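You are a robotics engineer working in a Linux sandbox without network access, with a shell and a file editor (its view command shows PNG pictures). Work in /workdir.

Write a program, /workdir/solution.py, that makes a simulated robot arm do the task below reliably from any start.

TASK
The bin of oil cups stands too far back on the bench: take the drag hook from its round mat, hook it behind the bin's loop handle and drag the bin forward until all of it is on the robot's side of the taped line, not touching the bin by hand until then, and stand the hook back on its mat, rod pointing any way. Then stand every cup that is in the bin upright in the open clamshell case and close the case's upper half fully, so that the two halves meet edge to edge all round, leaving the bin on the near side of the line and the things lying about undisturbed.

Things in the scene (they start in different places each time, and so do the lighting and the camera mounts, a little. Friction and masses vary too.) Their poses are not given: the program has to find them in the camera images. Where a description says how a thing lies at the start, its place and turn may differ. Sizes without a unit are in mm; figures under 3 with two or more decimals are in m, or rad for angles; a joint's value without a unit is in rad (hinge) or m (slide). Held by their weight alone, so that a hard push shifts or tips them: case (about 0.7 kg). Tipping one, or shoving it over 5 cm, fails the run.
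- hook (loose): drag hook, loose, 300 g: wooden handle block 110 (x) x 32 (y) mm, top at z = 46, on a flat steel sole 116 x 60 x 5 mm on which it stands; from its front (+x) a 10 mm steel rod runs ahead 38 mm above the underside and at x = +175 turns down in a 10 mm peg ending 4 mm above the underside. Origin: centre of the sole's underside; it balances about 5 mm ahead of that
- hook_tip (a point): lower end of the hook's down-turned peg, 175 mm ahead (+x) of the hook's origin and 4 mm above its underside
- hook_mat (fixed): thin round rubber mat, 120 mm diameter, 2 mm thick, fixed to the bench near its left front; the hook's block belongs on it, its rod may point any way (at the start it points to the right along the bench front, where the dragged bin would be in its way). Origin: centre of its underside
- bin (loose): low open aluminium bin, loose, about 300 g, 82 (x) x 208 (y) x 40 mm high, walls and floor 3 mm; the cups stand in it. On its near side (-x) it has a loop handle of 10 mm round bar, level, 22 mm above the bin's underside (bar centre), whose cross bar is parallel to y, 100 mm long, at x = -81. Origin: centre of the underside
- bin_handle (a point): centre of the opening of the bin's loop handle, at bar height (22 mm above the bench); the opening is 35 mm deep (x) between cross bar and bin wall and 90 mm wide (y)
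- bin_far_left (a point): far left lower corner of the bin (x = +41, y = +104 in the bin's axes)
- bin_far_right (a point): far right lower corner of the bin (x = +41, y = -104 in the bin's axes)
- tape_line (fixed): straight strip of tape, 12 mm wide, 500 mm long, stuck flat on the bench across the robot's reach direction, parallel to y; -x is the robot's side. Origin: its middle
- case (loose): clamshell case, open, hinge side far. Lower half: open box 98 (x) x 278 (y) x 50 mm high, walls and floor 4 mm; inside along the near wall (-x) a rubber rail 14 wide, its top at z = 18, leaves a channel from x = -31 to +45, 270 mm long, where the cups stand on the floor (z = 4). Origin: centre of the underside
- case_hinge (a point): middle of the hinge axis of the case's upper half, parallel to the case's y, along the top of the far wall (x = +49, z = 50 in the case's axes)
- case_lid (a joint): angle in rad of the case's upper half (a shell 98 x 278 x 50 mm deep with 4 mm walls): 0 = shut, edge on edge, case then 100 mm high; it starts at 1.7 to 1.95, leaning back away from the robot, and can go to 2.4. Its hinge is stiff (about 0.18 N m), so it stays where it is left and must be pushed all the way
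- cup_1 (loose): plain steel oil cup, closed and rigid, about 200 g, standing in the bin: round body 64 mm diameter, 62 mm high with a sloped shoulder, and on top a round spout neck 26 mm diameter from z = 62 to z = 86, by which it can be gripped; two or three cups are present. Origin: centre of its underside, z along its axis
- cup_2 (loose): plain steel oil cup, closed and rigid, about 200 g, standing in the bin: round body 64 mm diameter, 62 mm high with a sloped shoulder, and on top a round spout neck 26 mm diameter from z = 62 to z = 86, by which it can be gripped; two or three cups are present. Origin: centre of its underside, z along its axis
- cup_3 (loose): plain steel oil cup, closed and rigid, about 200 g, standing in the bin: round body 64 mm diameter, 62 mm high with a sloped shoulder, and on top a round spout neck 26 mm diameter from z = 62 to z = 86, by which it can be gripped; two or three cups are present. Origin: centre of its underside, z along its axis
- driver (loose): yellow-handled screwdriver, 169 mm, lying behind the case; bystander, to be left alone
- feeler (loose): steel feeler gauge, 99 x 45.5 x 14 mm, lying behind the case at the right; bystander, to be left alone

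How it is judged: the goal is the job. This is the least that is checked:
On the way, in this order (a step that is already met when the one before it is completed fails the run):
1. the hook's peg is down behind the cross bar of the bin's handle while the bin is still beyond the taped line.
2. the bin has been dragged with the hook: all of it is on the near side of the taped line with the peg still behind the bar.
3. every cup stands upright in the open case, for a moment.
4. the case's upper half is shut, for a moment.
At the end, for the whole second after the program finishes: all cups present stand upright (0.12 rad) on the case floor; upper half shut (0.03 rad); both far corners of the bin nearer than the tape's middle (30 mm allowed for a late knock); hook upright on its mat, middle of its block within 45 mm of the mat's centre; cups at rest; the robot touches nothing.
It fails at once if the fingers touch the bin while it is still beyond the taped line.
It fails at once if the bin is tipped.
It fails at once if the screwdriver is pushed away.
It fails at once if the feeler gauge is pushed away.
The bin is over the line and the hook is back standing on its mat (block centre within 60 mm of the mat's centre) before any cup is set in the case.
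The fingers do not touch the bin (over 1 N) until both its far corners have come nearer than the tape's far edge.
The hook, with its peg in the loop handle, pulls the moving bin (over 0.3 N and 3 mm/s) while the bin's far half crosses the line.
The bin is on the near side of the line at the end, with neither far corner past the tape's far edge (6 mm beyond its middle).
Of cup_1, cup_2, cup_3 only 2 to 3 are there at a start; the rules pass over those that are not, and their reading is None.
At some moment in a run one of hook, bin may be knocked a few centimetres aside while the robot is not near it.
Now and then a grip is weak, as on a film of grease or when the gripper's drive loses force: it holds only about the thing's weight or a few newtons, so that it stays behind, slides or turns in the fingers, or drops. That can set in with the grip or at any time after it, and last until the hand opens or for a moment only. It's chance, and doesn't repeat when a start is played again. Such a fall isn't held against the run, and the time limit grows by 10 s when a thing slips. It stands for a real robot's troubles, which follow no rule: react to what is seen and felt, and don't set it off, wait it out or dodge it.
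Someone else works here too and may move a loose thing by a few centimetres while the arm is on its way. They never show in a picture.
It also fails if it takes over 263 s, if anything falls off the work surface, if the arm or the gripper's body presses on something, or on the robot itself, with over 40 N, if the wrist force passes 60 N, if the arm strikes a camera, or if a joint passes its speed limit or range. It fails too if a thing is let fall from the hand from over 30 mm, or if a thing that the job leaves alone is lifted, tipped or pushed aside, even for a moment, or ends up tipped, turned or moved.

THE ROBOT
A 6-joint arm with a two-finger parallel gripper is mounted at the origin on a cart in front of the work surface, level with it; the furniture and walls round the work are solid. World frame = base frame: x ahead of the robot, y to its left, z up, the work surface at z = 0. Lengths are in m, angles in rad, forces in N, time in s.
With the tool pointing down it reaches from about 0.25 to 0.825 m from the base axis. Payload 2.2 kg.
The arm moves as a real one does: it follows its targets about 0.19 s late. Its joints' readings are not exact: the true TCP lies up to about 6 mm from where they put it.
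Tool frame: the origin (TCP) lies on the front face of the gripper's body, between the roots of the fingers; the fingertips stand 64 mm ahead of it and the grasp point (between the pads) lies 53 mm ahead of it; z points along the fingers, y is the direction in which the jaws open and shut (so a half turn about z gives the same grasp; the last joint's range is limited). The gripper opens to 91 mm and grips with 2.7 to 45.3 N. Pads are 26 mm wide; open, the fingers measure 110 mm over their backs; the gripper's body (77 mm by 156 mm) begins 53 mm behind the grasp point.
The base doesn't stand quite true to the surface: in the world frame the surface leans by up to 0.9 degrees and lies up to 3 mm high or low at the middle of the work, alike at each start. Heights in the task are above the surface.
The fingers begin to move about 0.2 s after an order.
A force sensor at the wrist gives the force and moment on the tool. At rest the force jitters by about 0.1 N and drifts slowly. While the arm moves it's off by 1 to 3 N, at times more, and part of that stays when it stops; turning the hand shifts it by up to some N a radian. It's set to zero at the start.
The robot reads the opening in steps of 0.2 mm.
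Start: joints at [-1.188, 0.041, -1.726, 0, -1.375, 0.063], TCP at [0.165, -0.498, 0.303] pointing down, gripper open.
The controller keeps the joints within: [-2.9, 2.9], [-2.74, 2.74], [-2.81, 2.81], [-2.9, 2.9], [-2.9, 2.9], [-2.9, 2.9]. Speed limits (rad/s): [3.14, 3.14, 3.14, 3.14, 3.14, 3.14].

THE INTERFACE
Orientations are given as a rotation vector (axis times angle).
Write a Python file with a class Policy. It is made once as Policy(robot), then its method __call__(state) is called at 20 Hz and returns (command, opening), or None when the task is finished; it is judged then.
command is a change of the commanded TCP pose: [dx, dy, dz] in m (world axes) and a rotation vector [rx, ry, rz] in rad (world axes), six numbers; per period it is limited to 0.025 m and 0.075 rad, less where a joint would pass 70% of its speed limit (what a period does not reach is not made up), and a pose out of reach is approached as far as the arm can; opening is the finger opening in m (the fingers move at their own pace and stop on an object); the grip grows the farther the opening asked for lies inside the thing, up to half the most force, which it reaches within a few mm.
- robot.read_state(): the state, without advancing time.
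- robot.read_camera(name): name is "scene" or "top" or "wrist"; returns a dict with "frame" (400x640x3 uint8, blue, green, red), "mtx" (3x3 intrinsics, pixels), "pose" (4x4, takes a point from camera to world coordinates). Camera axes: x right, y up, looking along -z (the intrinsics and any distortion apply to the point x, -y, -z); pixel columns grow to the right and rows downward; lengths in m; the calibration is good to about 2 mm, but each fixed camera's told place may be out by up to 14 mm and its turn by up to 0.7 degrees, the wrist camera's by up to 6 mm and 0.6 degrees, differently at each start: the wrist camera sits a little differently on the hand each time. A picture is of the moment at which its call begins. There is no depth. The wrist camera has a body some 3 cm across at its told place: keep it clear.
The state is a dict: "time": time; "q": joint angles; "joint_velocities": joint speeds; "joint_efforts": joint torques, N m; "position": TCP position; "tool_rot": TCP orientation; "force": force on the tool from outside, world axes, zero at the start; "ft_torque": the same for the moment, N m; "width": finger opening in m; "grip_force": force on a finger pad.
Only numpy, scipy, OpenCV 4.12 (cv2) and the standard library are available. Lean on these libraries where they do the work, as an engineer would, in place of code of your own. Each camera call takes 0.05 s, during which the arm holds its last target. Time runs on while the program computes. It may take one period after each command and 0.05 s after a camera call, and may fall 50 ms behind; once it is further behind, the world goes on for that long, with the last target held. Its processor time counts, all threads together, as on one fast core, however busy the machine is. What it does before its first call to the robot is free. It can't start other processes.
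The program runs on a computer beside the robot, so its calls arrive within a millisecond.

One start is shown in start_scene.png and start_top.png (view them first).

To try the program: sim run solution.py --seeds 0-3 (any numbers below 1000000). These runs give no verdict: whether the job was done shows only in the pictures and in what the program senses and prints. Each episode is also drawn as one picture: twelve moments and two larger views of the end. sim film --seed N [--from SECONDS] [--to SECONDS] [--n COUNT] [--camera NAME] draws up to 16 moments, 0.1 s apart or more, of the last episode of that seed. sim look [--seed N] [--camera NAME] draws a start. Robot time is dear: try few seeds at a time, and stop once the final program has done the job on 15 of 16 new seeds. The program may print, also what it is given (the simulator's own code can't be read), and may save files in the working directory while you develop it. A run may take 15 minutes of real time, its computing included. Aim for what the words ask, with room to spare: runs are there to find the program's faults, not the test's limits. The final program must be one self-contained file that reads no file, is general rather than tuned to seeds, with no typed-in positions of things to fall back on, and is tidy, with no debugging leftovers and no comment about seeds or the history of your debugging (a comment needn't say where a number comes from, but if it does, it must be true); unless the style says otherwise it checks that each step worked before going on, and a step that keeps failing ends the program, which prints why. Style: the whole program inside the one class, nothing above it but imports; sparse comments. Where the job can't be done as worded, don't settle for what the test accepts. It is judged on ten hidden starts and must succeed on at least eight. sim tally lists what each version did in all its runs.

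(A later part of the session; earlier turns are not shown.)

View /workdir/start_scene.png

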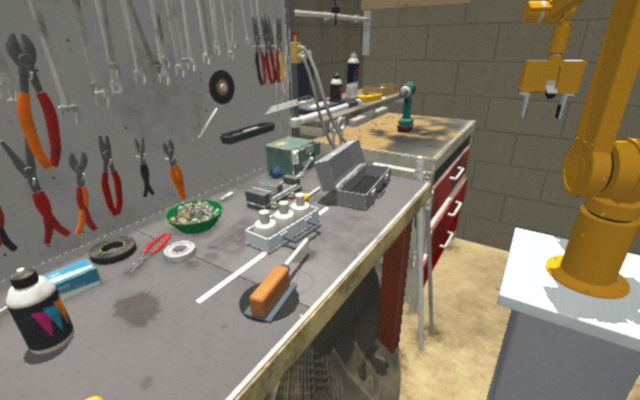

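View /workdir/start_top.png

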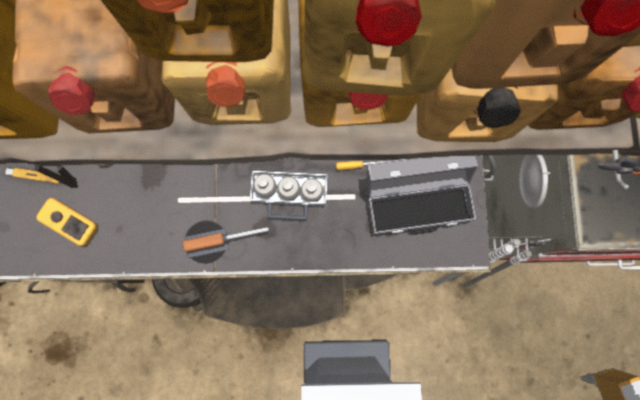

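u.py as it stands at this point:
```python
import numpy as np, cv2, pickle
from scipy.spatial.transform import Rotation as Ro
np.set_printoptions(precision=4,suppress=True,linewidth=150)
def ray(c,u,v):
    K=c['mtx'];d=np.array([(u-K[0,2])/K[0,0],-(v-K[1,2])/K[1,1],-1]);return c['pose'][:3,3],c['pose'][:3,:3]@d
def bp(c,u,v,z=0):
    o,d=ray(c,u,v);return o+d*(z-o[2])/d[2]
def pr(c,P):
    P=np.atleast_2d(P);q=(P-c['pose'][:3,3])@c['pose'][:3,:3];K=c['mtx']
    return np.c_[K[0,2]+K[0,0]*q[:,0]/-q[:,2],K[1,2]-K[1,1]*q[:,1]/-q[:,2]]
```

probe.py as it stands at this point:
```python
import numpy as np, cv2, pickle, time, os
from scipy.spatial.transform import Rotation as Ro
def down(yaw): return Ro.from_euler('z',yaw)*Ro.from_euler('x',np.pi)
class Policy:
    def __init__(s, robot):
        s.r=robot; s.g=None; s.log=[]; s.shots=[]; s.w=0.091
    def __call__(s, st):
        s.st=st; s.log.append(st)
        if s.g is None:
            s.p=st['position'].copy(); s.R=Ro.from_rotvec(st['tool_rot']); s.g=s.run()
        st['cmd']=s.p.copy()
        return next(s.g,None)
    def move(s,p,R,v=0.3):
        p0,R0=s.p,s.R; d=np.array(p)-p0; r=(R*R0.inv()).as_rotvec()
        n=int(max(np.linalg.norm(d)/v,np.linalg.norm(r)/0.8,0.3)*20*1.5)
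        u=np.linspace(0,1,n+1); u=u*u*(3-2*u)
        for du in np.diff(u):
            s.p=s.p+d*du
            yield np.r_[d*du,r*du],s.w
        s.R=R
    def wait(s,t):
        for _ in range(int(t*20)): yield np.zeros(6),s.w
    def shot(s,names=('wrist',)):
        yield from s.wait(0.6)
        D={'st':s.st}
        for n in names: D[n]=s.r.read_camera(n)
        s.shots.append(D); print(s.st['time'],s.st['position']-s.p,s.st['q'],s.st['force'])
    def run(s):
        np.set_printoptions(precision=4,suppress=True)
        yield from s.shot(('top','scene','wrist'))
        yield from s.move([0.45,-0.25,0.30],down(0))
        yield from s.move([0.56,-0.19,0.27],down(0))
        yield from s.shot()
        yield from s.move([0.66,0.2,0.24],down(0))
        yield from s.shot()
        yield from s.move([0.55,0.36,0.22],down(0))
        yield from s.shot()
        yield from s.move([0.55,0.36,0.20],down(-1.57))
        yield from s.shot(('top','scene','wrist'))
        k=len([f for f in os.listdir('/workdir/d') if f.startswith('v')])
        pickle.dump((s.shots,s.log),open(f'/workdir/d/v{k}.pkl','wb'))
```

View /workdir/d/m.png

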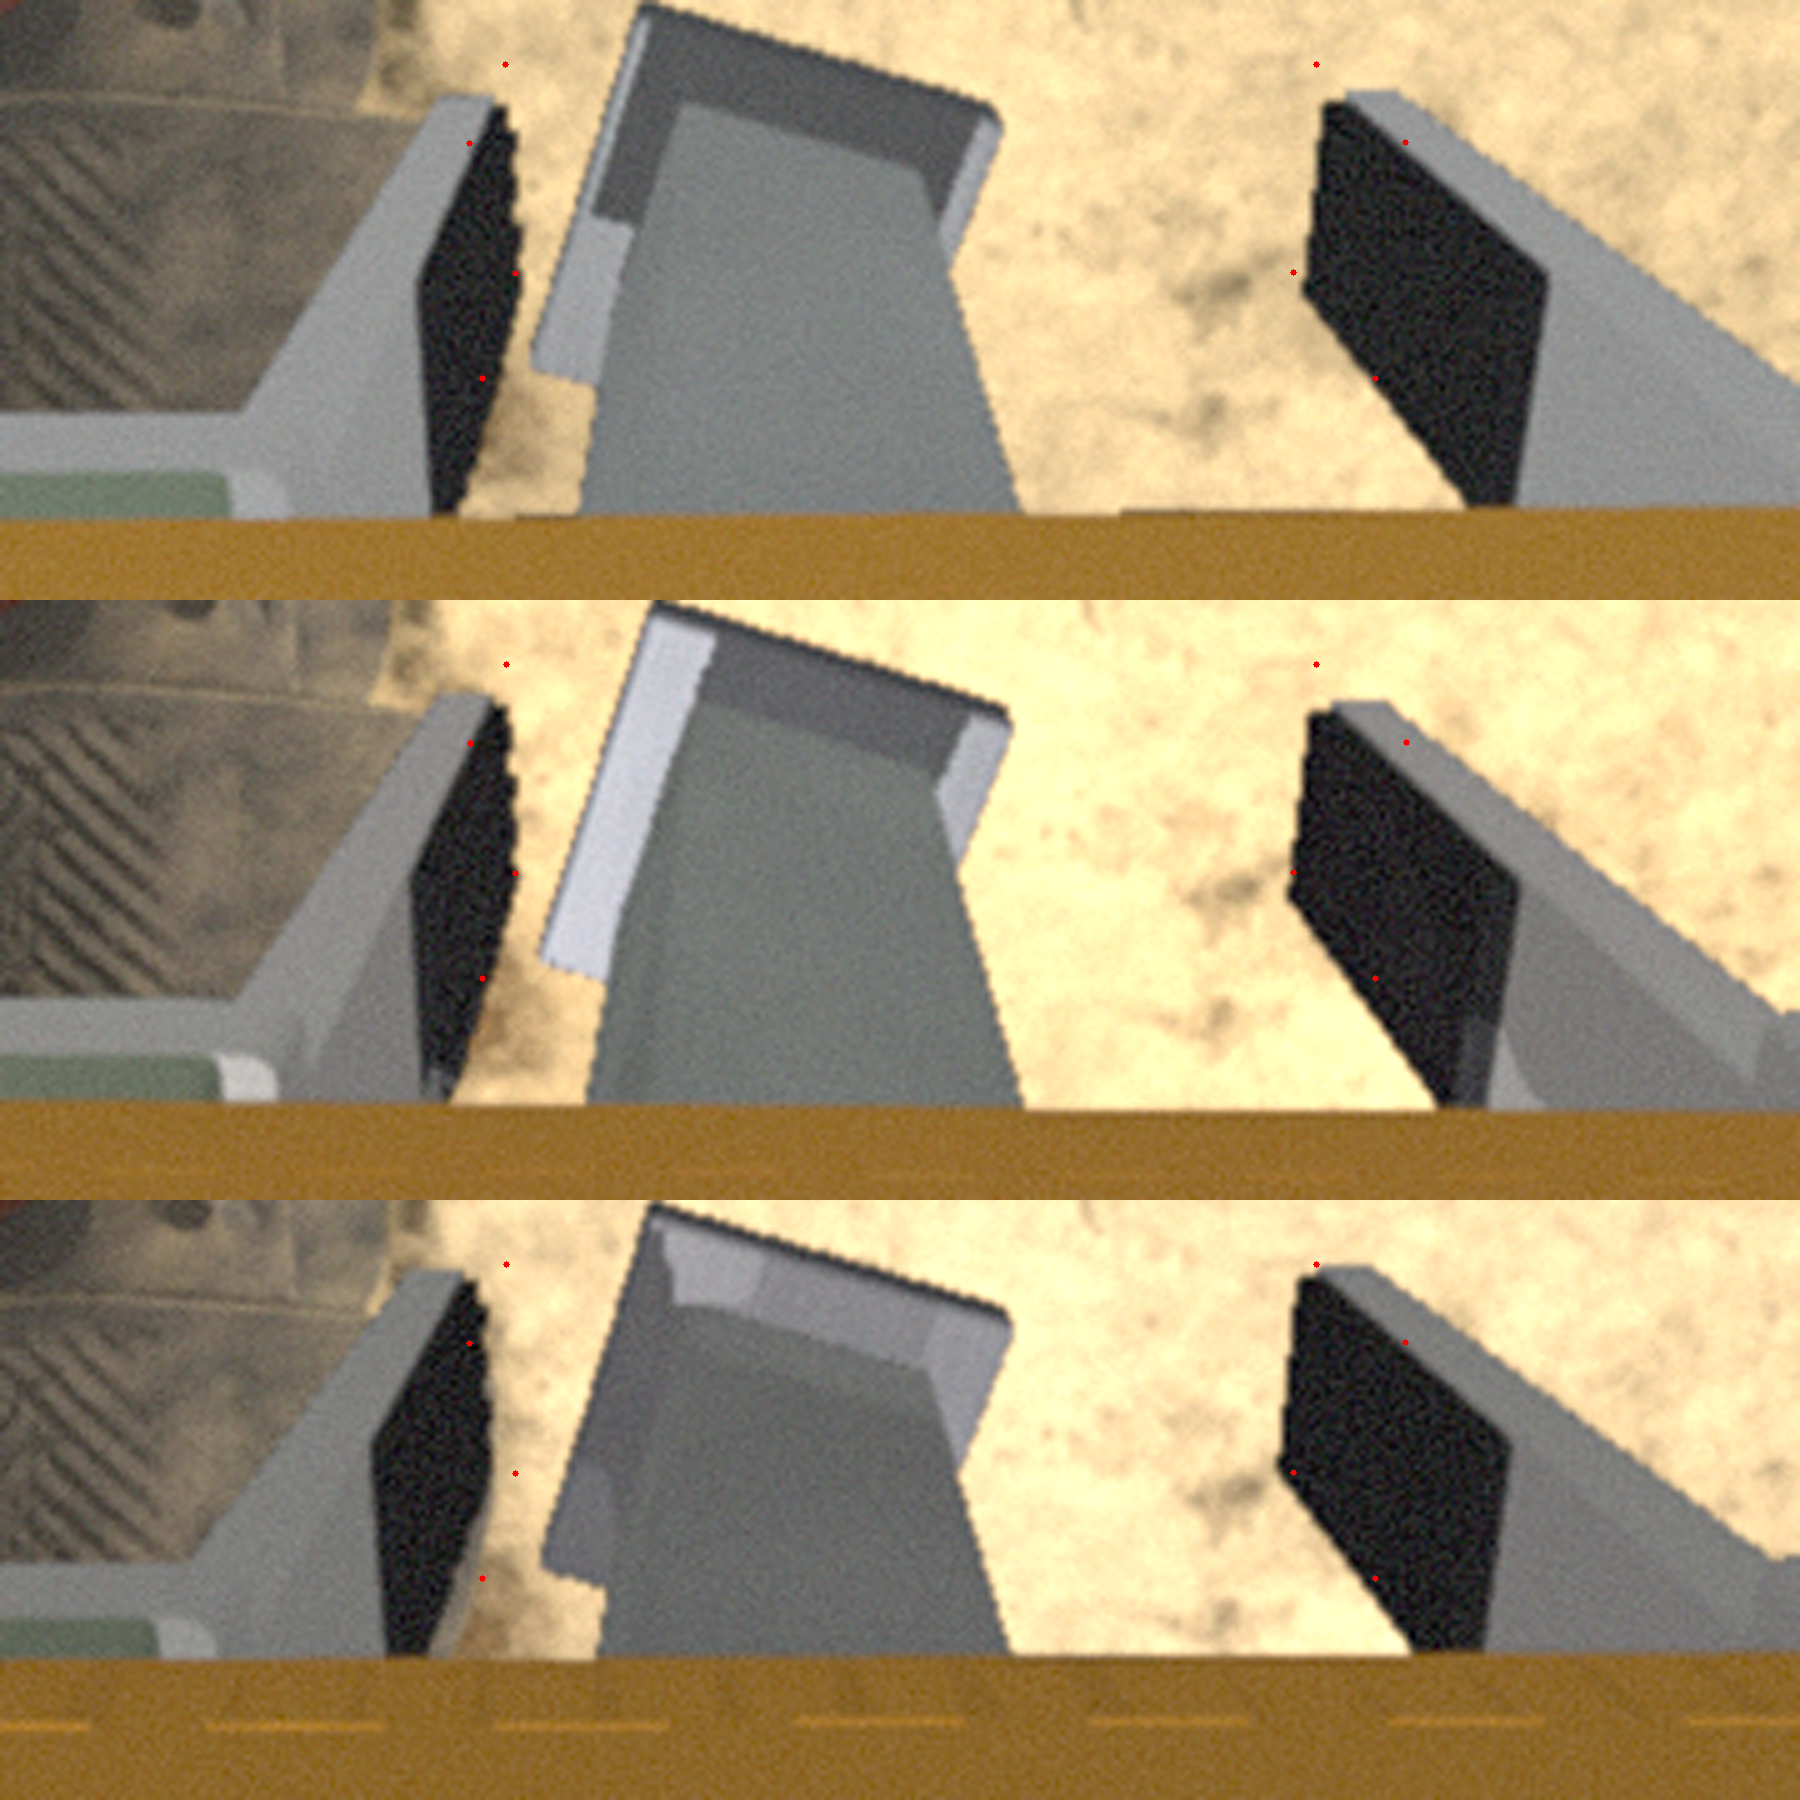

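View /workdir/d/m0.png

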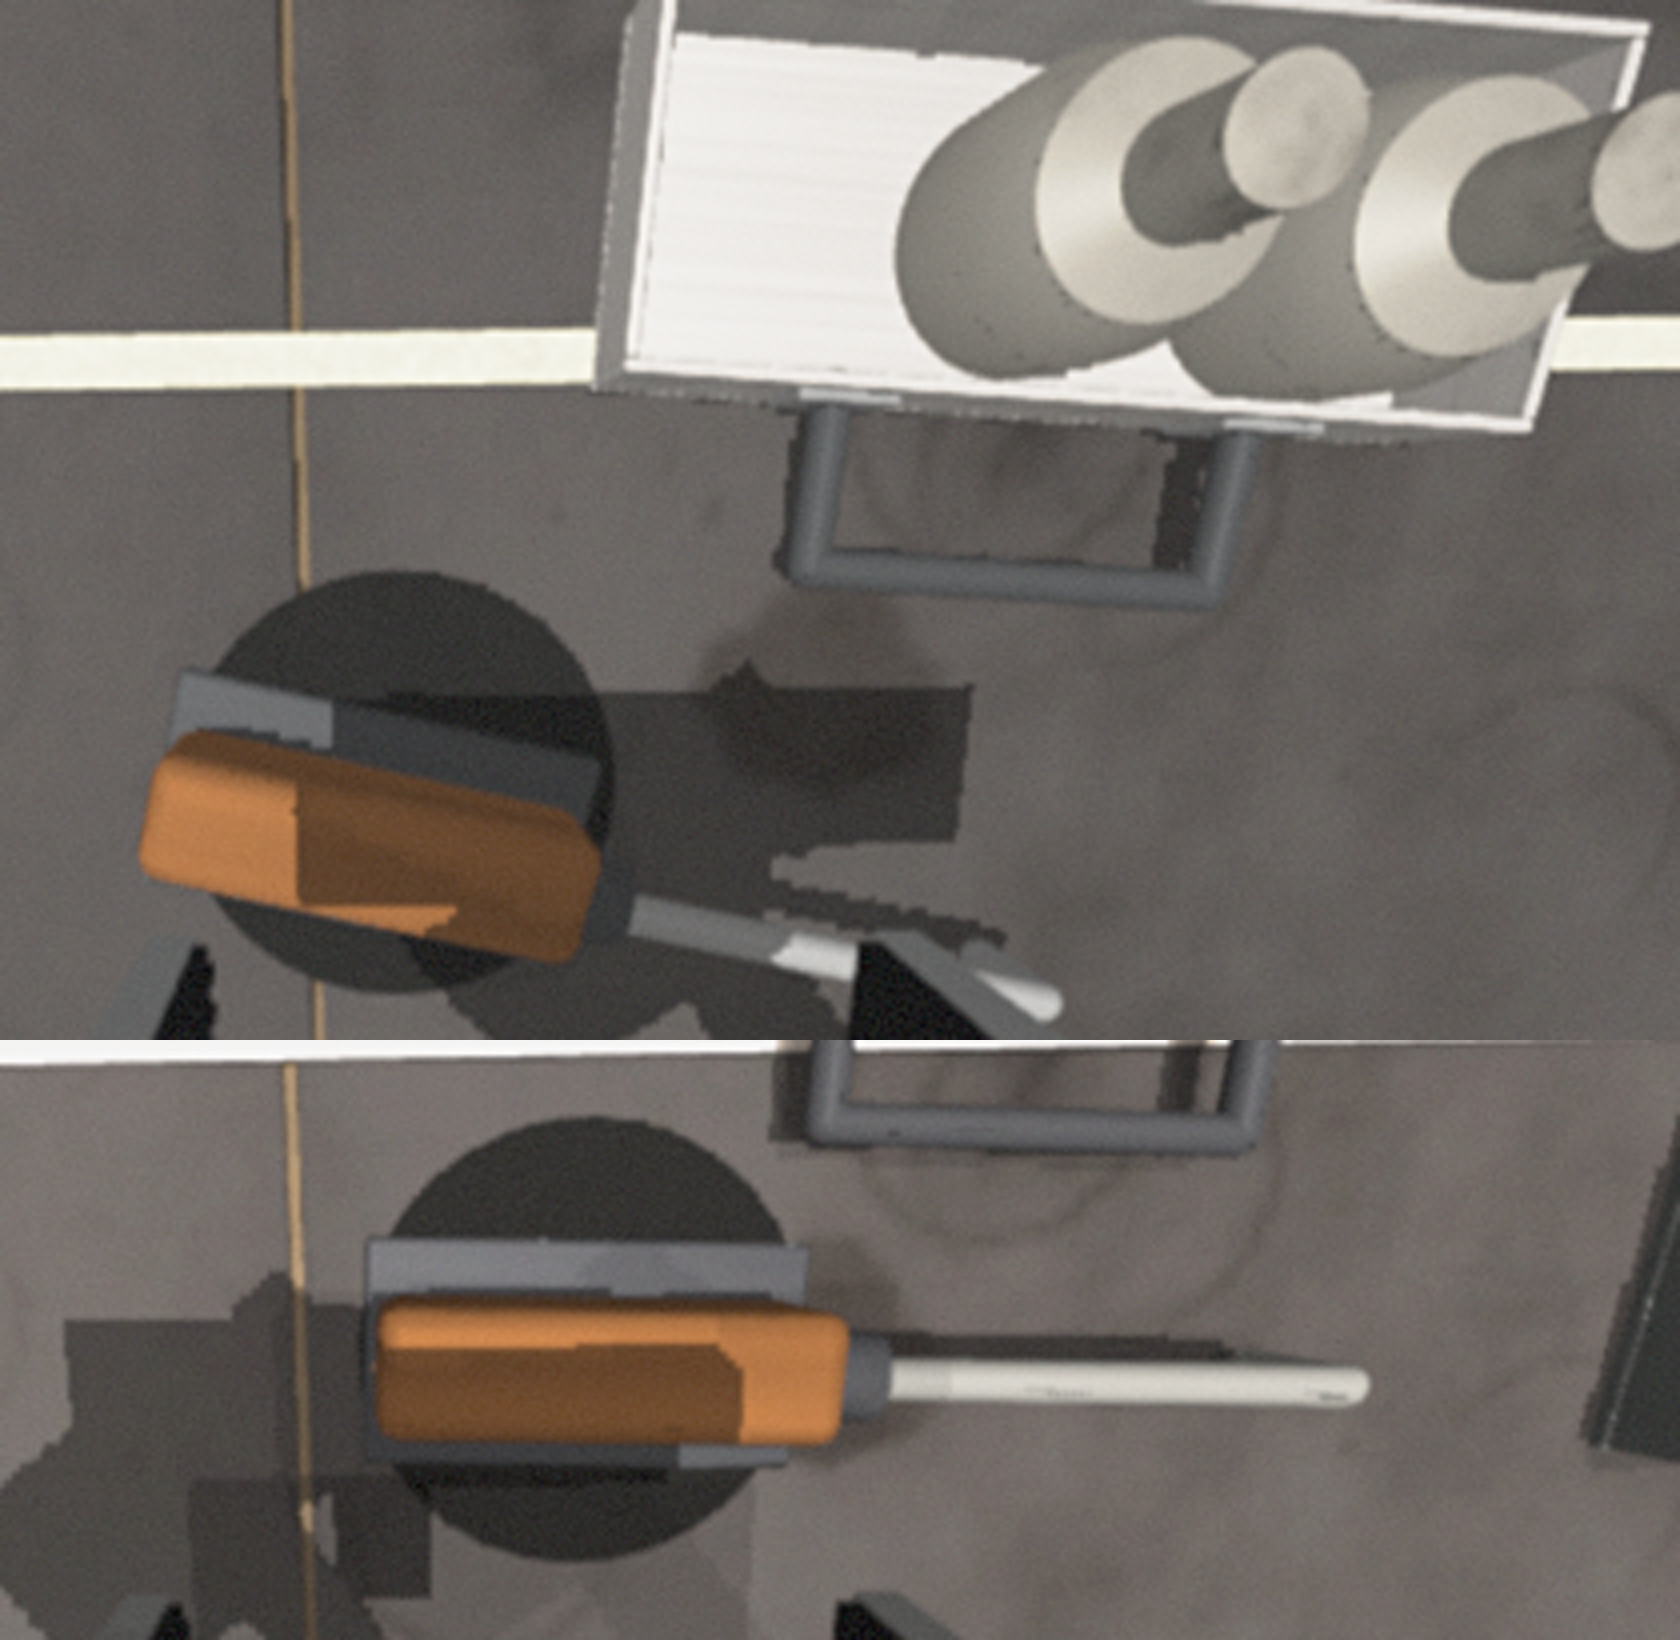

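```bash
cd /workdir; cat > ba.py <<'E'
from u import *
from scipy.optimize import least_squares
import itertools,sys
def T_of(st):
    T=np.eye(4);T[:3,:3]=Ro.from_rotvec(st['tool_rot']).as_matrix();T[:3,3]=st['position'];return T
def ba(S):
    sift=cv2.SIFT_create(contrastThreshold=0.008)
    m=np.zeros((400,640),np.uint8);m[:228]=255;m[:285,:200]=255;m[:285,520:]=255
    F=[sift.detectAndCompute(cv2.cvtColor(s['wrist']['frame'],6),m) for s in S]
    K=S[0]['wrist']['mtx'];Ts=[T_of(s['st']) for s in S];X0=np.linalg.inv(Ts[0])@S[0]['wrist']['pose']
    M=[]
    for i,j in itertools.combinations(range(len(S)),2):
        for a,b in cv2.BFMatcher().knnMatch(F[i][1],F[j][1],k=2):
            if a.distance<.75*b.distance: M.append((i,j,*F[i][0][a.queryIdx].pt,*F[j][0][a.trainIdx].pt))
    M=np.array(M);I=M[:,0].astype(int);J=M[:,1].astype(int)
    dirs=lambda uv:np.c_[(uv[:,0]-K[0,2])/K[0,0],-(uv[:,1]-K[1,2])/K[1,1],-np.ones(len(uv))]
    d1,d2=dirs(M[:,2:4]),dirs(M[:,4:6]);Ts=np.array(Ts)
    def X(a):
        Y=X0.copy();Y[:3,3]+=a[:3];Y[:3,:3]=Ro.from_rotvec(a[3:6]).as_matrix()@Y[:3,:3];return Y
    def geo(a):
        C=Ts@X(a);r1=np.einsum('nij,nj->ni',C[I,:3,:3],d1);r2=np.einsum('nij,nj->ni',C[J,:3,:3],d2)
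        o1,o2=C[I,:3,3],C[J,:3,3];n=np.cross(r1,r2);nn=np.linalg.norm(n,axis=1);b=o2-o1
        t=np.sum(np.cross(b,r2)*n,1)/nn**2;return np.sum(b*n,1)/nn,o1+t[:,None]*r1,t
    e,P,t=geo(np.zeros(6));ok=(abs(e)<.015)&(abs(P[:,2]-.02)<.07)
    a=np.zeros(6)
    for fs in(3,1,.5):
        r=least_squares(lambda a:np.r_[geo(a)[0][ok]*1000,a[:3]/.02,a[3:]/.03],a,loss='cauchy',f_scale=fs);a=r.x
    e,P,t=geo(a);g=ok&(abs(e)<.001);print('n',ok.sum(),g.sum(),'med',np.median(abs(e[ok]))*1000,'t',a[:3]*1000,'r',np.degrees(a[3:]))
    Pp=P[g&(abs(P[:,2])<.015)];pl=least_squares(lambda c:(c[0]+c[1]*(Pp[:,0]-.6)+c[2]*(Pp[:,1]-.15)-Pp[:,2])*1000,[0,0,0],loss='cauchy').x;print('  plane',pl)
    return X(a)
if __name__=='__main__':
  for k in sys.argv[1:]:
    S,L=pickle.load(open(f'd/v{k}.pkl','rb'));np.save(f'd/X{k}.npy',ba(S[1:]))
E
python3 ba.py 0 1 2 3
python3 - <<'E'
s=open('/workdir/probe.py').read()
a=s.index("        yield from s.move([0.45,-0.25");b=s.index("        k=len(")
s=s[:a]+'''        yield from s.move([0.45,-0.25,0.30],down(0))
        for p,yaw,tl in [([.64,.15,.26],0,(0,0)),([.66,.15,.19],0,(0,0)),([.70,.25,.24],-1.3,(0,0)),([.60,.2,.22],-1.3,(0,-.4)),([.68,.1,.24],0,(.4,0)),([.70,.3,.24],0,(-.4,0)),([.72,.15,.24],1.5,(0,.3)),([.66,.2,.24],2.6,(0,0))]:
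            yield from s.move(p,Ro.from_rotvec([*tl,0])*down(yaw))
            yield from s.shot()
'''+s[b:]
open('/workdir/probe2.py','w').write(s)
E
sim run probe2.py --seeds 0 | grep -v '^    '; sim run probe2.py --seeds 4| grep -v '^    '; python3 ba.py 4 5
```

```text
n 61 41 med 0.41051215440757927 t [ 1.0648 -2.6759  0.0206] r [-0.2787  0.5351  0.2854]
  plane [0.0031 0.0062 0.0066]
n 82 65 med 0.39676811251587046 t [13.8773 -3.3013  0.069 ] r [-0.4516 -1.5732  0.0034]
  plane [-0.0022 -0.0212  0.0178]
n 48 35 med 0.34404952521963006 t [-0.0814  1.1444  0.1038] r [-0.1739  0.4586  0.4119]
  plane [-0.0019 -0.0007  0.0089]
n 99 69 med 0.424904074093208 t [2.4884 2.3953 0.1804] r [ 0.2407  0.0793 -0.2205]
  plane [-0.001  -0.0008  0.0128]
seed 0: ran (24.3 s)
  peaks (forces smoothed over 0.04 s; joint_speed as a share of its limit): {'wrist_N': 0.83, 'joint_speed': 0.44}
  printed:
seed 0 drawn, picture: /workdir/pics/film_6_0.png
1 run
seed 4: ran (24.3 s)
  peaks (forces smoothed over 0.04 s; joint_speed as a share of its limit): {'wrist_N': 0.83, 'joint_speed': 0.44}
  printed:
seed 4 drawn, picture: /workdir/pics/film_7_4.png
1 run
n 973 699 med 0.5199119759956513 t [ 3.9374 -2.5762  2.6525] r [-0.5039  0.0045 -0.0641]
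  plane [-0.0009 -0.0039  0.0151]
n 891 699 med 0.4418231871164045 t [ 0.1279 -0.2059 -5.2365] r [-0.2176 -0.0154  0.1318]
  plane [ 0.0016 -0.0088  0.0008]
```

```bash
cd /workdir; python3 - <<'E'
s=open('ba.py').read()
s=s.replace("def ba(S):","""def fk(q):
    T=np.eye(4)
    def st(t,ax,a):
        nonlocal T
        M=np.eye(4);M[:3,3]=t;M[:3,:3]=Ro.from_rotvec(np.array(ax)*a).as_matrix();T=T@M
    st([0,0,.249],[0,0,1],q[0]);st([0,-.0329,0],[0,1,0],q[1]);st([0,0,.3915],[0,-1,0],q[2]);st([0,0,0],[0,0,1],q[3]);st([0,0,.5174],[0,-1,0],q[4]);st([0,0,.2366],[0,0,1],q[5]+np.pi)
    return T
def ba(S):""")
s=s.replace("C=Ts@X(a);","C=np.array([fk(s['st']['q']+np.r_[0,a[6:10],0])@np.linalg.inv(fk(s['st']['q']))@T for s,T in zip(S,Ts)])@X(a);")
s=s.replace("np.zeros(6)","np.zeros(10)").replace("a[3:]/.03","a[3:6]/.02,a[6:]/.008").replace("np.degrees(a[3:])","np.degrees(a[3:6]),'dq',a[6:]")
s=s.replace("    M=[]\n","    M=[];print(np.abs(fk(S[-2]['st']['q'])-Ts[-2]).max())\n")
open('ba.py','w').write(s)
E
python3 ba.py 4 5
```

```text
0.0028937973973248987
n 973 771 med 0.3316847478738498 t [ 2.9268 -1.9077  0.9517] r [-0.4362  0.1659  0.3152] dq [ 0.0097  0.0011  0.0005 -0.0056]
  plane [-0.0032 -0.0157  0.0087]
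0.0028954943088375373
n 891 757 med 0.3041785832196051 t [-1.4985  0.253  -5.7108] r [-0.1849  0.2449  0.3752] dq [ 0.0016  0.0007  0.0008 -0.0068]
  plane [ 0.0016 -0.0123  0.0062]
```

```bash
cd /workdir; python3 - <<'E'
s=open('ba.py').read()
s=s.replace("        C=np.array([fk","""        def cor(d):
            e=d.copy();e[:,:2]*=(1+a[10]+a[11]*(d[:,:2]**2).sum(1))[:,None];return e
        d1,d2=cor(D1),cor(D2)
        C=np.array([fk""").replace("d1,d2=dirs(","D1,D2=dirs(")
s=s.replace("np.zeros(10)","np.zeros(12)").replace("a[6:]/.008","a[6:10]/.004,a[10:]/.1")
open('ba.py','w').write(s)
E
python3 ba.py 4 5 0 1 2 3
```

```text
0.0028937973973248987
n 973 768 med 0.33150147971444965 t [ 3.1809 -2.1046 -0.6906] r [-0.4705  0.1924  0.3407] dq [ 0.0138  0.0015  0.0005 -0.0048 -0.0047 -0.0024]
  plane [-0.0056 -0.0183  0.0076]
0.0028954943088375373
n 891 757 med 0.3099346867844096 t [-1.5315  0.2215 -6.0673] r [-0.1902  0.2659  0.3904] dq [ 0.0002  0.0005  0.0008 -0.0071 -0.0001 -0.0017]
  plane [ 0.0024 -0.0114  0.0058]
0.00036003440166965106
n 61 42 med 0.35001982382606567 t [ 1.7983 -0.0183  0.0555] r [0.1832 0.5197 0.3465] dq [ 0.0001 -0.0005  0.0015 -0.0002 -0.0093 -0.0118]
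  plane [-0.004  0.011  0.015]
0.00035982046321891836
n 82 66 med 0.36896169227340786 t [15.4691 -2.6593  0.0894] r [-0.3428 -1.669   0.0159] dq [ 0.0001 -0.0001  0.0004 -0.0002 -0.014   0.0005]
  plane [-0.0064 -0.0177  0.0193]
0.00035891490781470026
n 48 38 med 0.24608058047167006 t [-0.1827 -2.0417  0.0743] r [-0.7132  0.2742  0.2559] dq [ 0.0002 -0.0006  0.0012 -0.0004  0.0051  0.0171]
  plane [ 0.0032 -0.0019  0.0079]
0.0003602102827930942
n 99 69 med 0.30144345553600127 t [0.5123 1.893  0.1012] r [ 0.1877  0.2224 -0.2705] dq [-0.      0.0002  0.0006  0.0001  0.0142  0.0035]
  plane [ 0.0043 -0.0048  0.0137]
```

```bash
cd /workdir; cat > vis.py <<'E'
import cv2
import numpy as np
from scipy.optimize import least_squares
from scipy.spatial.transform import Rotation


class V:
    # Edge models: rows of (point, tangent), the brighter side on the left seen from above.

    @staticmethod
    def line(a, b, step=0.008):
        a, b = np.array(a, float), np.array(b, float)
        length = np.linalg.norm(b - a)
        n = max(2, round(length / step))
        u = (np.arange(n)[:, None] + 0.5) / n
        return np.hstack([a + u * (b - a), np.tile((b - a) / length, (n, 1))])

    @classmethod
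    def outline(cls, corners, step=0.008):
        return np.vstack([cls.line(a, b, step) for a, b in zip(corners, corners[1:])])

    @classmethod
    def rectangle(cls, hx, hy, z, step=0.008):
        return cls.outline([(hx, -hy, z), (hx, hy, z), (-hx, hy, z), (-hx, -hy, z), (hx, -hy, z)], step)

    @staticmethod
    def circle(radius, z, n):
        a = np.arange(n) * 2 * np.pi / n
        c, s = np.cos(a), np.sin(a)
        return np.c_[radius * c, radius * s, np.full(n, z), -s, c, np.zeros(n)]

    @staticmethod
    def dark(edges):
        return edges * [1, 1, 1, -1, -1, -1]

    @staticmethod
    def turn(yaw):
        c, s = np.cos(yaw), np.sin(yaw)
        return np.array([[c, -s, 0], [s, c, 0], [0, 0, 1]])

    @classmethod
    def placed(cls, edges, pose):
        r = cls.turn(pose[3])
        return np.hstack([edges[:, :3] @ r.T + pose[:3], edges[:, 3:] @ r.T])

    @classmethod
    def models(cls):
        L=cls.line
        handle = np.vstack([
            cls.outline([(-.043, -.055, .022), (-.086, -.055, .022), (-.086, .055, .022), (-.043, .055, .022)]),
            cls.outline([(-.043, .045, .022), (-.076, .045, .022), (-.076, -.045, .022), (-.043, -.045, .022)])])
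        return dict(
        bin=np.vstack([cls.rectangle(.041, .104, .04), cls.dark(cls.rectangle(.038, .101, .04)), handle]),
        case=np.vstack([cls.outline([(.049, .139, .05), (-.049, .139, .05), (-.049, -.139, .05), (.049, -.139, .05)]),
                       cls.dark(cls.rectangle(.045, .135, .05))]),
        mat=cls.dark(cls.circle(.06, .002, 60)),
        tape=np.vstack([L((.006, -.25, 0), (.006, .25, 0)), L((-.006, .25, 0), (-.006, -.25, 0))]),
        hook=np.vstack([cls.rectangle(.055, .016, .04, .005),
                        cls.outline([(.07, -.005, .038), (.179, -.005, .038), (.179, .005, .038), (.07, .005, .038)], .005)]),
        cup=np.vstack([cls.circle(.013, .086, 24), cls.circle(.026, .052, 40)]))

    @staticmethod
    def project(view, points):
        q = (points - view['pose'][:3, 3]) @ view['pose'][:3, :3]
        k = view['mtx']
        return np.c_[k[0, 2] - k[0, 0] * q[:, 0] / q[:, 2], k[1, 2] + k[1, 1] * q[:, 1] / q[:, 2]]

    @classmethod
    def scan(cls, view, edges, centre, reach, yaws, cell=0.002):
        """Score the model on a grid of places round centre; returns the best yaw and score at each."""
        half = np.ceil(np.array(reach) / cell).astype(int)
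        pad = int(np.linalg.norm(edges[:, :2], axis=1).max() / cell) + 2
        size = 2 * (half + pad) + 1
        origin = centre[:2] - (half + pad) * cell
        slopes = {}
        for z in np.unique(edges[:, 2]):
            grid = np.array([[0, 0], [size[0], 0], size, [0, size[1]]], np.float32)
            seen = cls.project(view, np.c_[origin + grid * cell, np.full(4, centre[2] + z)])
            warp = cv2.getPerspectiveTransform(grid, seen.astype(np.float32))
            flat = cv2.warpPerspective(view['log'], warp, tuple(size), flags=cv2.INTER_LINEAR | cv2.WARP_INVERSE_MAP,
                                       borderMode=cv2.BORDER_REPLICATE)
            gx, gy = cv2.Sobel(flat, -1, 1, 0) / 8, cv2.Sobel(flat, -1, 0, 1) / 8
            scale = np.hypot(gx, gy) + 0.04
            slopes[z] = gx / scale, gy / scale
        w, h = 2 * half + 1
        scores = np.zeros((len(yaws), h, w), np.float32)
        for score, yaw in zip(scores, yaws):
            for x, y, z, tx, ty, _ in cls.placed(edges, np.array([0, 0, 0, yaw])).tolist():
                i, j = round(x / cell) + pad, round(y / cell) + pad
                gx, gy = slopes[z]
                score += tx * gy[j:j + h, i:i + w] - ty * gx[j:j + h, i:i + w]
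        xs, ys = np.meshgrid(np.arange(w) - half[0], np.arange(h) - half[1])
        poses = np.stack([centre[0] + xs * cell, centre[1] + ys * cell, np.full((h, w), centre[2]),
                          np.array(yaws)[scores.argmax(0)]], -1)
        return poses.reshape(-1, 4), scores.max(0).ravel() / len(edges)

    @classmethod
    def fit(cls, view, model, guess, spread, reaches=(4, 2.5, 2)):
        """Pull the model's edges onto the picture's; returns its parameters and the share of edges found."""
        guess, spread = np.array(guess, float), np.array(spread, float)
        x = np.zeros(len(guess))
        for reach in reaches:
            edges = model(guess + x * spread)
            at = cls.project(view, edges[:, :3])
            along = cls.project(view, edges[:, :3] + 1e-4 * edges[:, 3:]) - at
            normal = along[:, ::-1] * [1, -1] / np.linalg.norm(along, axis=1)[:, None]
            steps = np.arange(-reach - 1, reach + 1.1, 0.5)
            where = (at[:, None] + steps[:, None] * normal[:, None]).astype(np.float32)
            level = cv2.remap(view['red'], where, None, cv2.INTER_CUBIC, borderMode=cv2.BORDER_REPLICATE)
            rise = level[:, 2:] - level[:, :-2]
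            mid = rise[:, 1:-1]
            peak = (mid >= rise[:, :-2]) & (mid > rise[:, 2:]) & (mid > 2 + 0.03 * level[:, 2:-2])
            k = (peak * np.sqrt(np.abs(mid)) * np.exp(-(steps[2:-2] / reach) ** 2)).argmax(1)
            rows = np.arange(len(at))
            inside = np.all((at > 2) & (at < view['limit']), axis=1)
            ok = peak[rows, k] & inside
            a, b, c = (rise[rows, k + d][ok] for d in range(3))
            target = at[ok] + (steps[k + 2][ok] + 0.25 * (a - c) / (a - 2 * b + c))[:, None] * normal[ok]

            def misfit(x):
                seen = cls.project(view, model(guess + x * spread)[ok, :3])
                return np.r_[np.sum((seen - target) * normal[ok], axis=1), x]
            result = least_squares(misfit, x, loss='soft_l1' if reach > 3 else 'cauchy', f_scale=0.6, max_nfev=12)
            x = result.x
        view['dbg']=(at,target,np.abs(result.fun[:ok.sum()]) < 1)
        return guess + x * spread, np.sum(np.abs(result.fun[:ok.sum()]) < 1) / len(at)

    @staticmethod
    def prep(view,wrist):
        view=dict(view)
        view['red'] = cv2.GaussianBlur(view['frame'][..., 2].astype(np.float32), (0, 0), 0.6)
        view['log'] = np.log(view['red'] + 15)
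        view['limit']=(637,300 if wrist else 397)
        return view
E
cat > t1.py <<'E'
from u import *
from vis import V
from ba import T_of
from scipy.optimize import least_squares
def pads(w,g):
    a,a2,z0,t=g;E=[]
    for s in(1,-1):
        y=s*w/2;yb=s*(w/2+t)
        c=[(a,y,.064),(-a,y,.064),(-a2,y,z0)];d=[(-a2,yb,z0),(a2,yb,z0),(a,yb,.064)]
        e=np.vstack([V.line(c[0],c[1],.002),V.line(c[1],np.add(c[1],.6*np.subtract(c[2],c[1])),.002)[:9], V.line(np.add(d[1],.5*np.subtract(d[0],d[1])),d[1],.002)[:5],V.line(d[1],d[2],.002)[:16]])
        E.append(e if s<0 else V.dark(e))
    return np.vstack(E)
out=[];
for k in (0,1,2,3,5):
    S,L=pickle.load(open(f'd/v{k}.pkl','rb'));s=S[0]
    v=V.prep(s['wrist'],1);v['pose']=np.linalg.inv(T_of(s['st']))@v['pose'];v['limit']=(637,308)
    im=cv2.resize(cv2.convertScaleAbs(v['frame'][215:335,170:530],alpha=1.6),None,fx=4,fy=4,interpolation=cv2.INTER_CUBIC)
    n,lab,stt,cen=cv2.connectedComponentsWithStats((cv2.GaussianBlur(v['frame'],(0,0),.8).max(2)<36).astype(np.uint8))
    pts=[]
    for i in range(1,n):
        if stt[i,4]>500 and 230<cen[i,0]<500 and cen[i,1]>240:
            c=cv2.findContours((lab==i).astype(np.uint8),0,1)[0][0];ap=cv2.approxPolyDP(c,2,True)[:,0];print(k,stt[i],ap.tolist())
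            cv2.polylines(im,[((ap-[170,215]+.5)*4).astype(int)],True,(0,255,0))
    out.append(im)
cv2.imwrite('d/m.png',np.vstack(out[2:]))
E
python3 t1.py
```

```text
0 [ 431  236   48   79 2129] [[437, 236], [431, 272], [463, 313], [471, 314], [478, 271]]
0 [254 238  19  79 881] [[269, 238], [255, 268], [257, 316], [261, 314], [272, 274]]
1 [253 237  19  73 859] [[269, 237], [253, 269], [255, 307], [260, 309], [271, 273]]
1 [ 429  238   44   77 1901] [[435, 238], [432, 240], [429, 274], [457, 313], [461, 314], [462, 300], [469, 296], [472, 271]]
2 [ 426  231   45   74 2035] [[431, 231], [426, 268], [454, 304], [465, 303], [470, 263], [438, 234]]
2 [ 245  232   23   73 1059] [[263, 232], [245, 263], [248, 304], [254, 304], [266, 273], [266, 238]]
3 [ 245  234   22   75 1019] [[263, 234], [245, 264], [247, 308], [253, 308], [266, 269]]
3 [ 425  235   45   76 1990] [[430, 235], [425, 270], [453, 310], [462, 310], [469, 269], [434, 235]]
```

```bash
cd /workdir; cat > t1.py <<'E'
from u import *
from vis import V
from ba import T_of
def pads(w,g):
    a,a2,z0,t=g;E=[]
    for s in(1,-1):
        y=s*w/2;yb=s*(w/2+t)
        def L(p,q,n): 
            return V.line(p,q,np.linalg.norm(np.subtract(p,q))/n)
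        e=np.vstack([L((a,y,.064),(-a,y,.064),14)[1:-1],L((-a,y,.064),(-a2,y,z0),20)[1:8],L((-a2,yb,z0),(a2,yb,z0),14)[8:-1],L((a2,yb,z0),(a,yb,.064),20)[1:-1]])
        E.append(e if s>0 else V.dark(e))
    return np.vstack(E)
out=[]
for k in (0,1,2,3,5):
    S,L=pickle.load(open(f'd/v{k}.pkl','rb'));s=S[0]
    v=V.prep(s['wrist'],1);v['pose']=np.linalg.inv(T_of(s['st']))@v['pose'];v['limit']=(637,308);eye=v['pose'][:3,3]
    def model(x):
        e=pads(.0914,x[6:]);R=Ro.from_rotvec(x[3:6]).as_matrix()
        return np.c_[(e[:,:3]-eye-x[:3])@R+eye,e[:,3:]@R]
    g=[.012,.013,.024,.001]
    x,sup=V.fit(v,model,[0]*6+g,[.004]*3+[.005]*3+[1e-5]*4,(12,8,4))
    x,sup=V.fit(v,model,np.r_[x[:3],0,0,0,g],[.004]*3+[.002,.002,.01]+[.003]*4,(3,2,2))
    print(k,x[:3]*1000,np.degrees(x[3:6]),x[6:]*1000,sup)
    im=cv2.resize(cv2.convertScaleAbs(v['frame'][215:335,170:530],alpha=1.6),None,fx=4,fy=4,interpolation=cv2.INTER_CUBIC)
    for p in V.project(v,model(x)[:,:3]): cv2.circle(im,tuple(((p-[170,215]+.5)*4).astype(int)),1,(0,0,255),-1)
    out.append(im)
cv2.imwrite('d/m.png',np.vstack(out[2:]))
E
python3 t1.py
```

View /workdir/d/m.png

```text
0 [ 9.0802  8.644  -9.7203] [ 0.0002  0.0016 -0.0092] [12.5804 14.782  24.313   2.012 ] 0.36904761904761907
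1 [ 8.3609  8.4288 -9.9373] [ 0.0055 -0.0009 -0.1118] [ 9.1264 12.3394 23.5434  3.8345] 0.32142857142857145
2 [ 5.617   5.3696 -4.2401] [ 0.0017 -0.0034 -0.223 ] [11.221  11.0879 24.0802 -0.2724] 0.36904761904761907
3 [ 4.4924  6.976  -3.4096] [-0.001  -0.0012 -0.0656] [11.8556 10.0431 23.5863 -0.4276] 0.21428571428571427
5 [ 2.409  -4.4115 -4.8614] [ 0.0027 -0.0023 -0.0549] [12.5302 10.5886 24.998   1.8941] 0.2261904761904762
```

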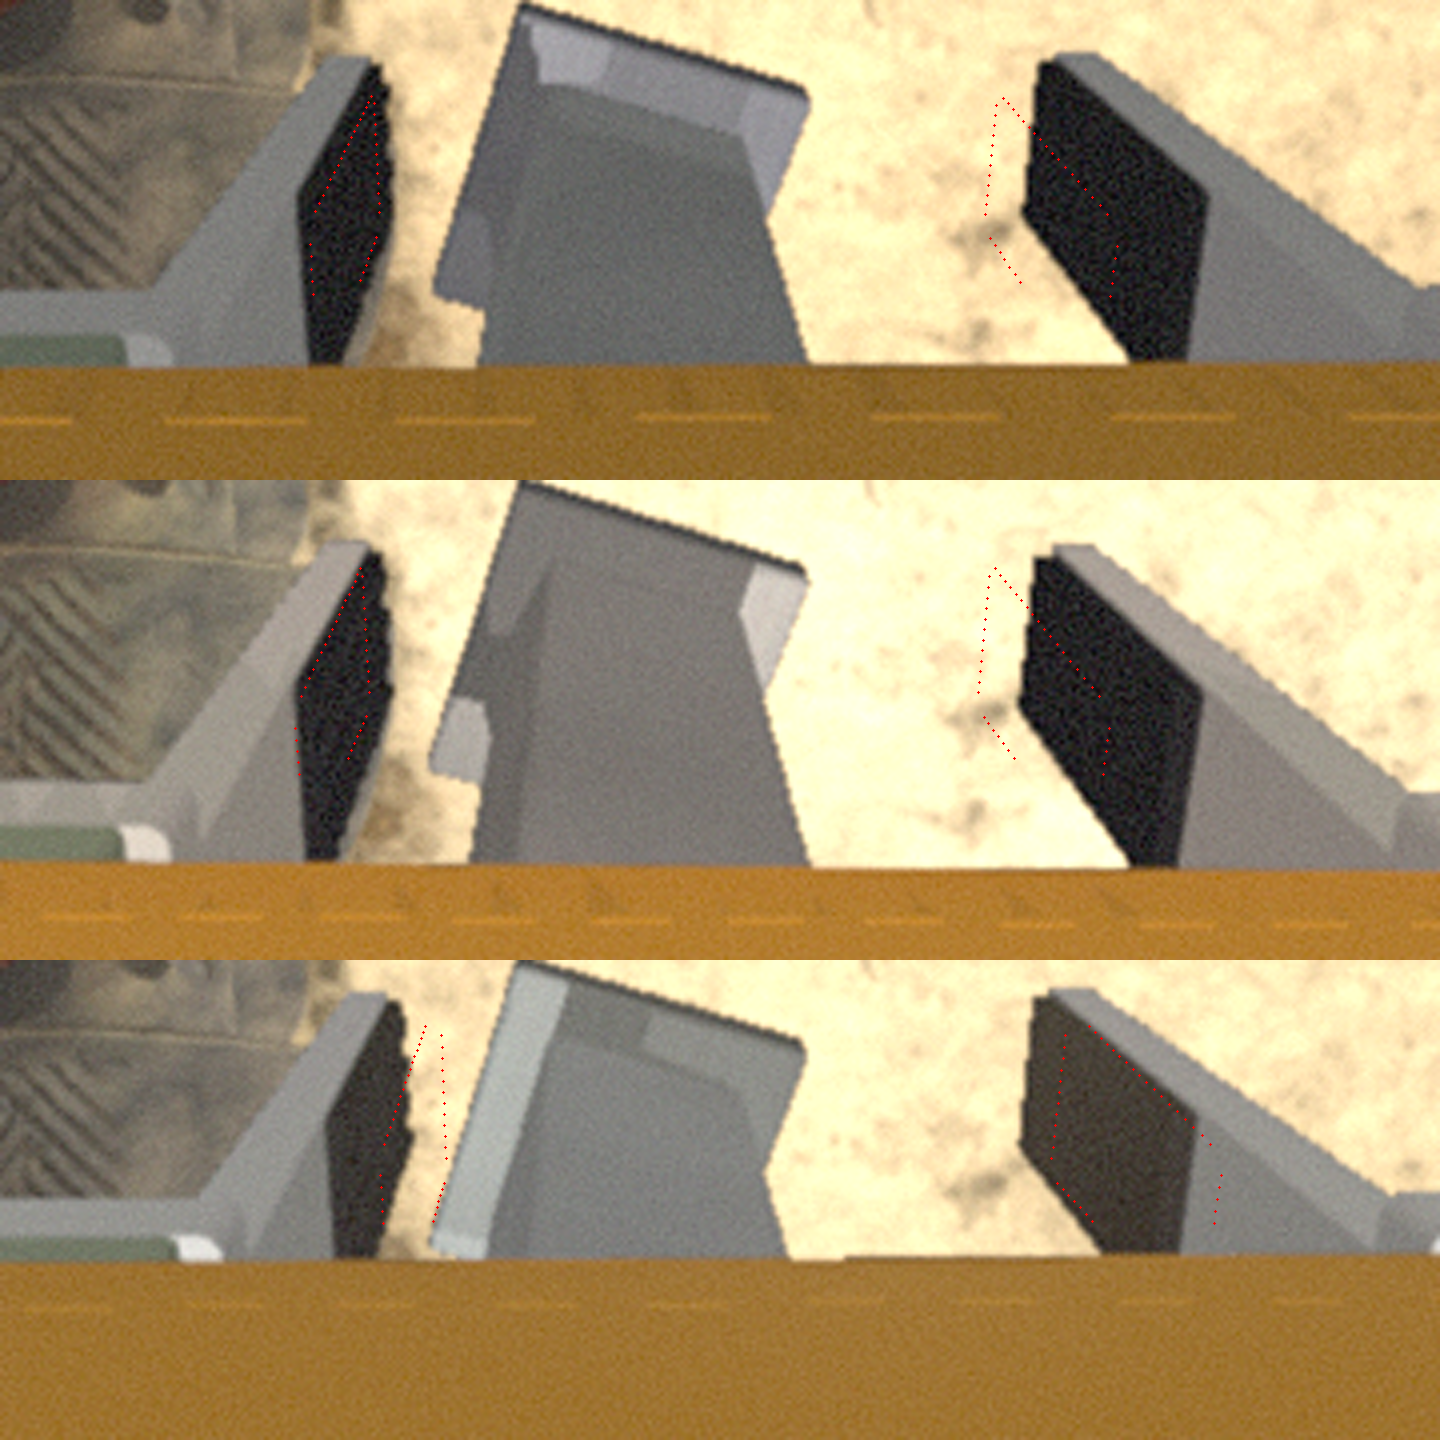

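```bash
cd /workdir; sed -i 's/e if s>0 else/e if s<0 else/' t1.py; python3 t1.py
```

View /workdir/d/m.png

```text
0 [ 2.5537 -0.6356  1.2958] [-0.0213 -0.0011  0.1929] [12.6913 12.9619 21.0996  1.3011] 0.9761904761904762
1 [ 0.5458 -3.8809  2.0082] [-0.0041  0.0041  0.0497] [11.9104 12.9749 23.1937  0.5849] 0.4166666666666667
2 [-0.0776  2.7055  1.2806] [0.0042 0.0037 0.2142] [12.3393 12.6207 22.7178  2.0699] 0.9761904761904762
3 [-3.1019  2.7441  4.8882] [-0.0104  0.0018  0.6922] [13.5032 14.5005 23.7473 -0.2668] 0.6785714285714286
5 [-1.9582  1.1634 -4.858 ] [0.0015 0.0012 0.1926] [12.6998 12.8836 21.3259  1.5158] 0.9761904761904762
```

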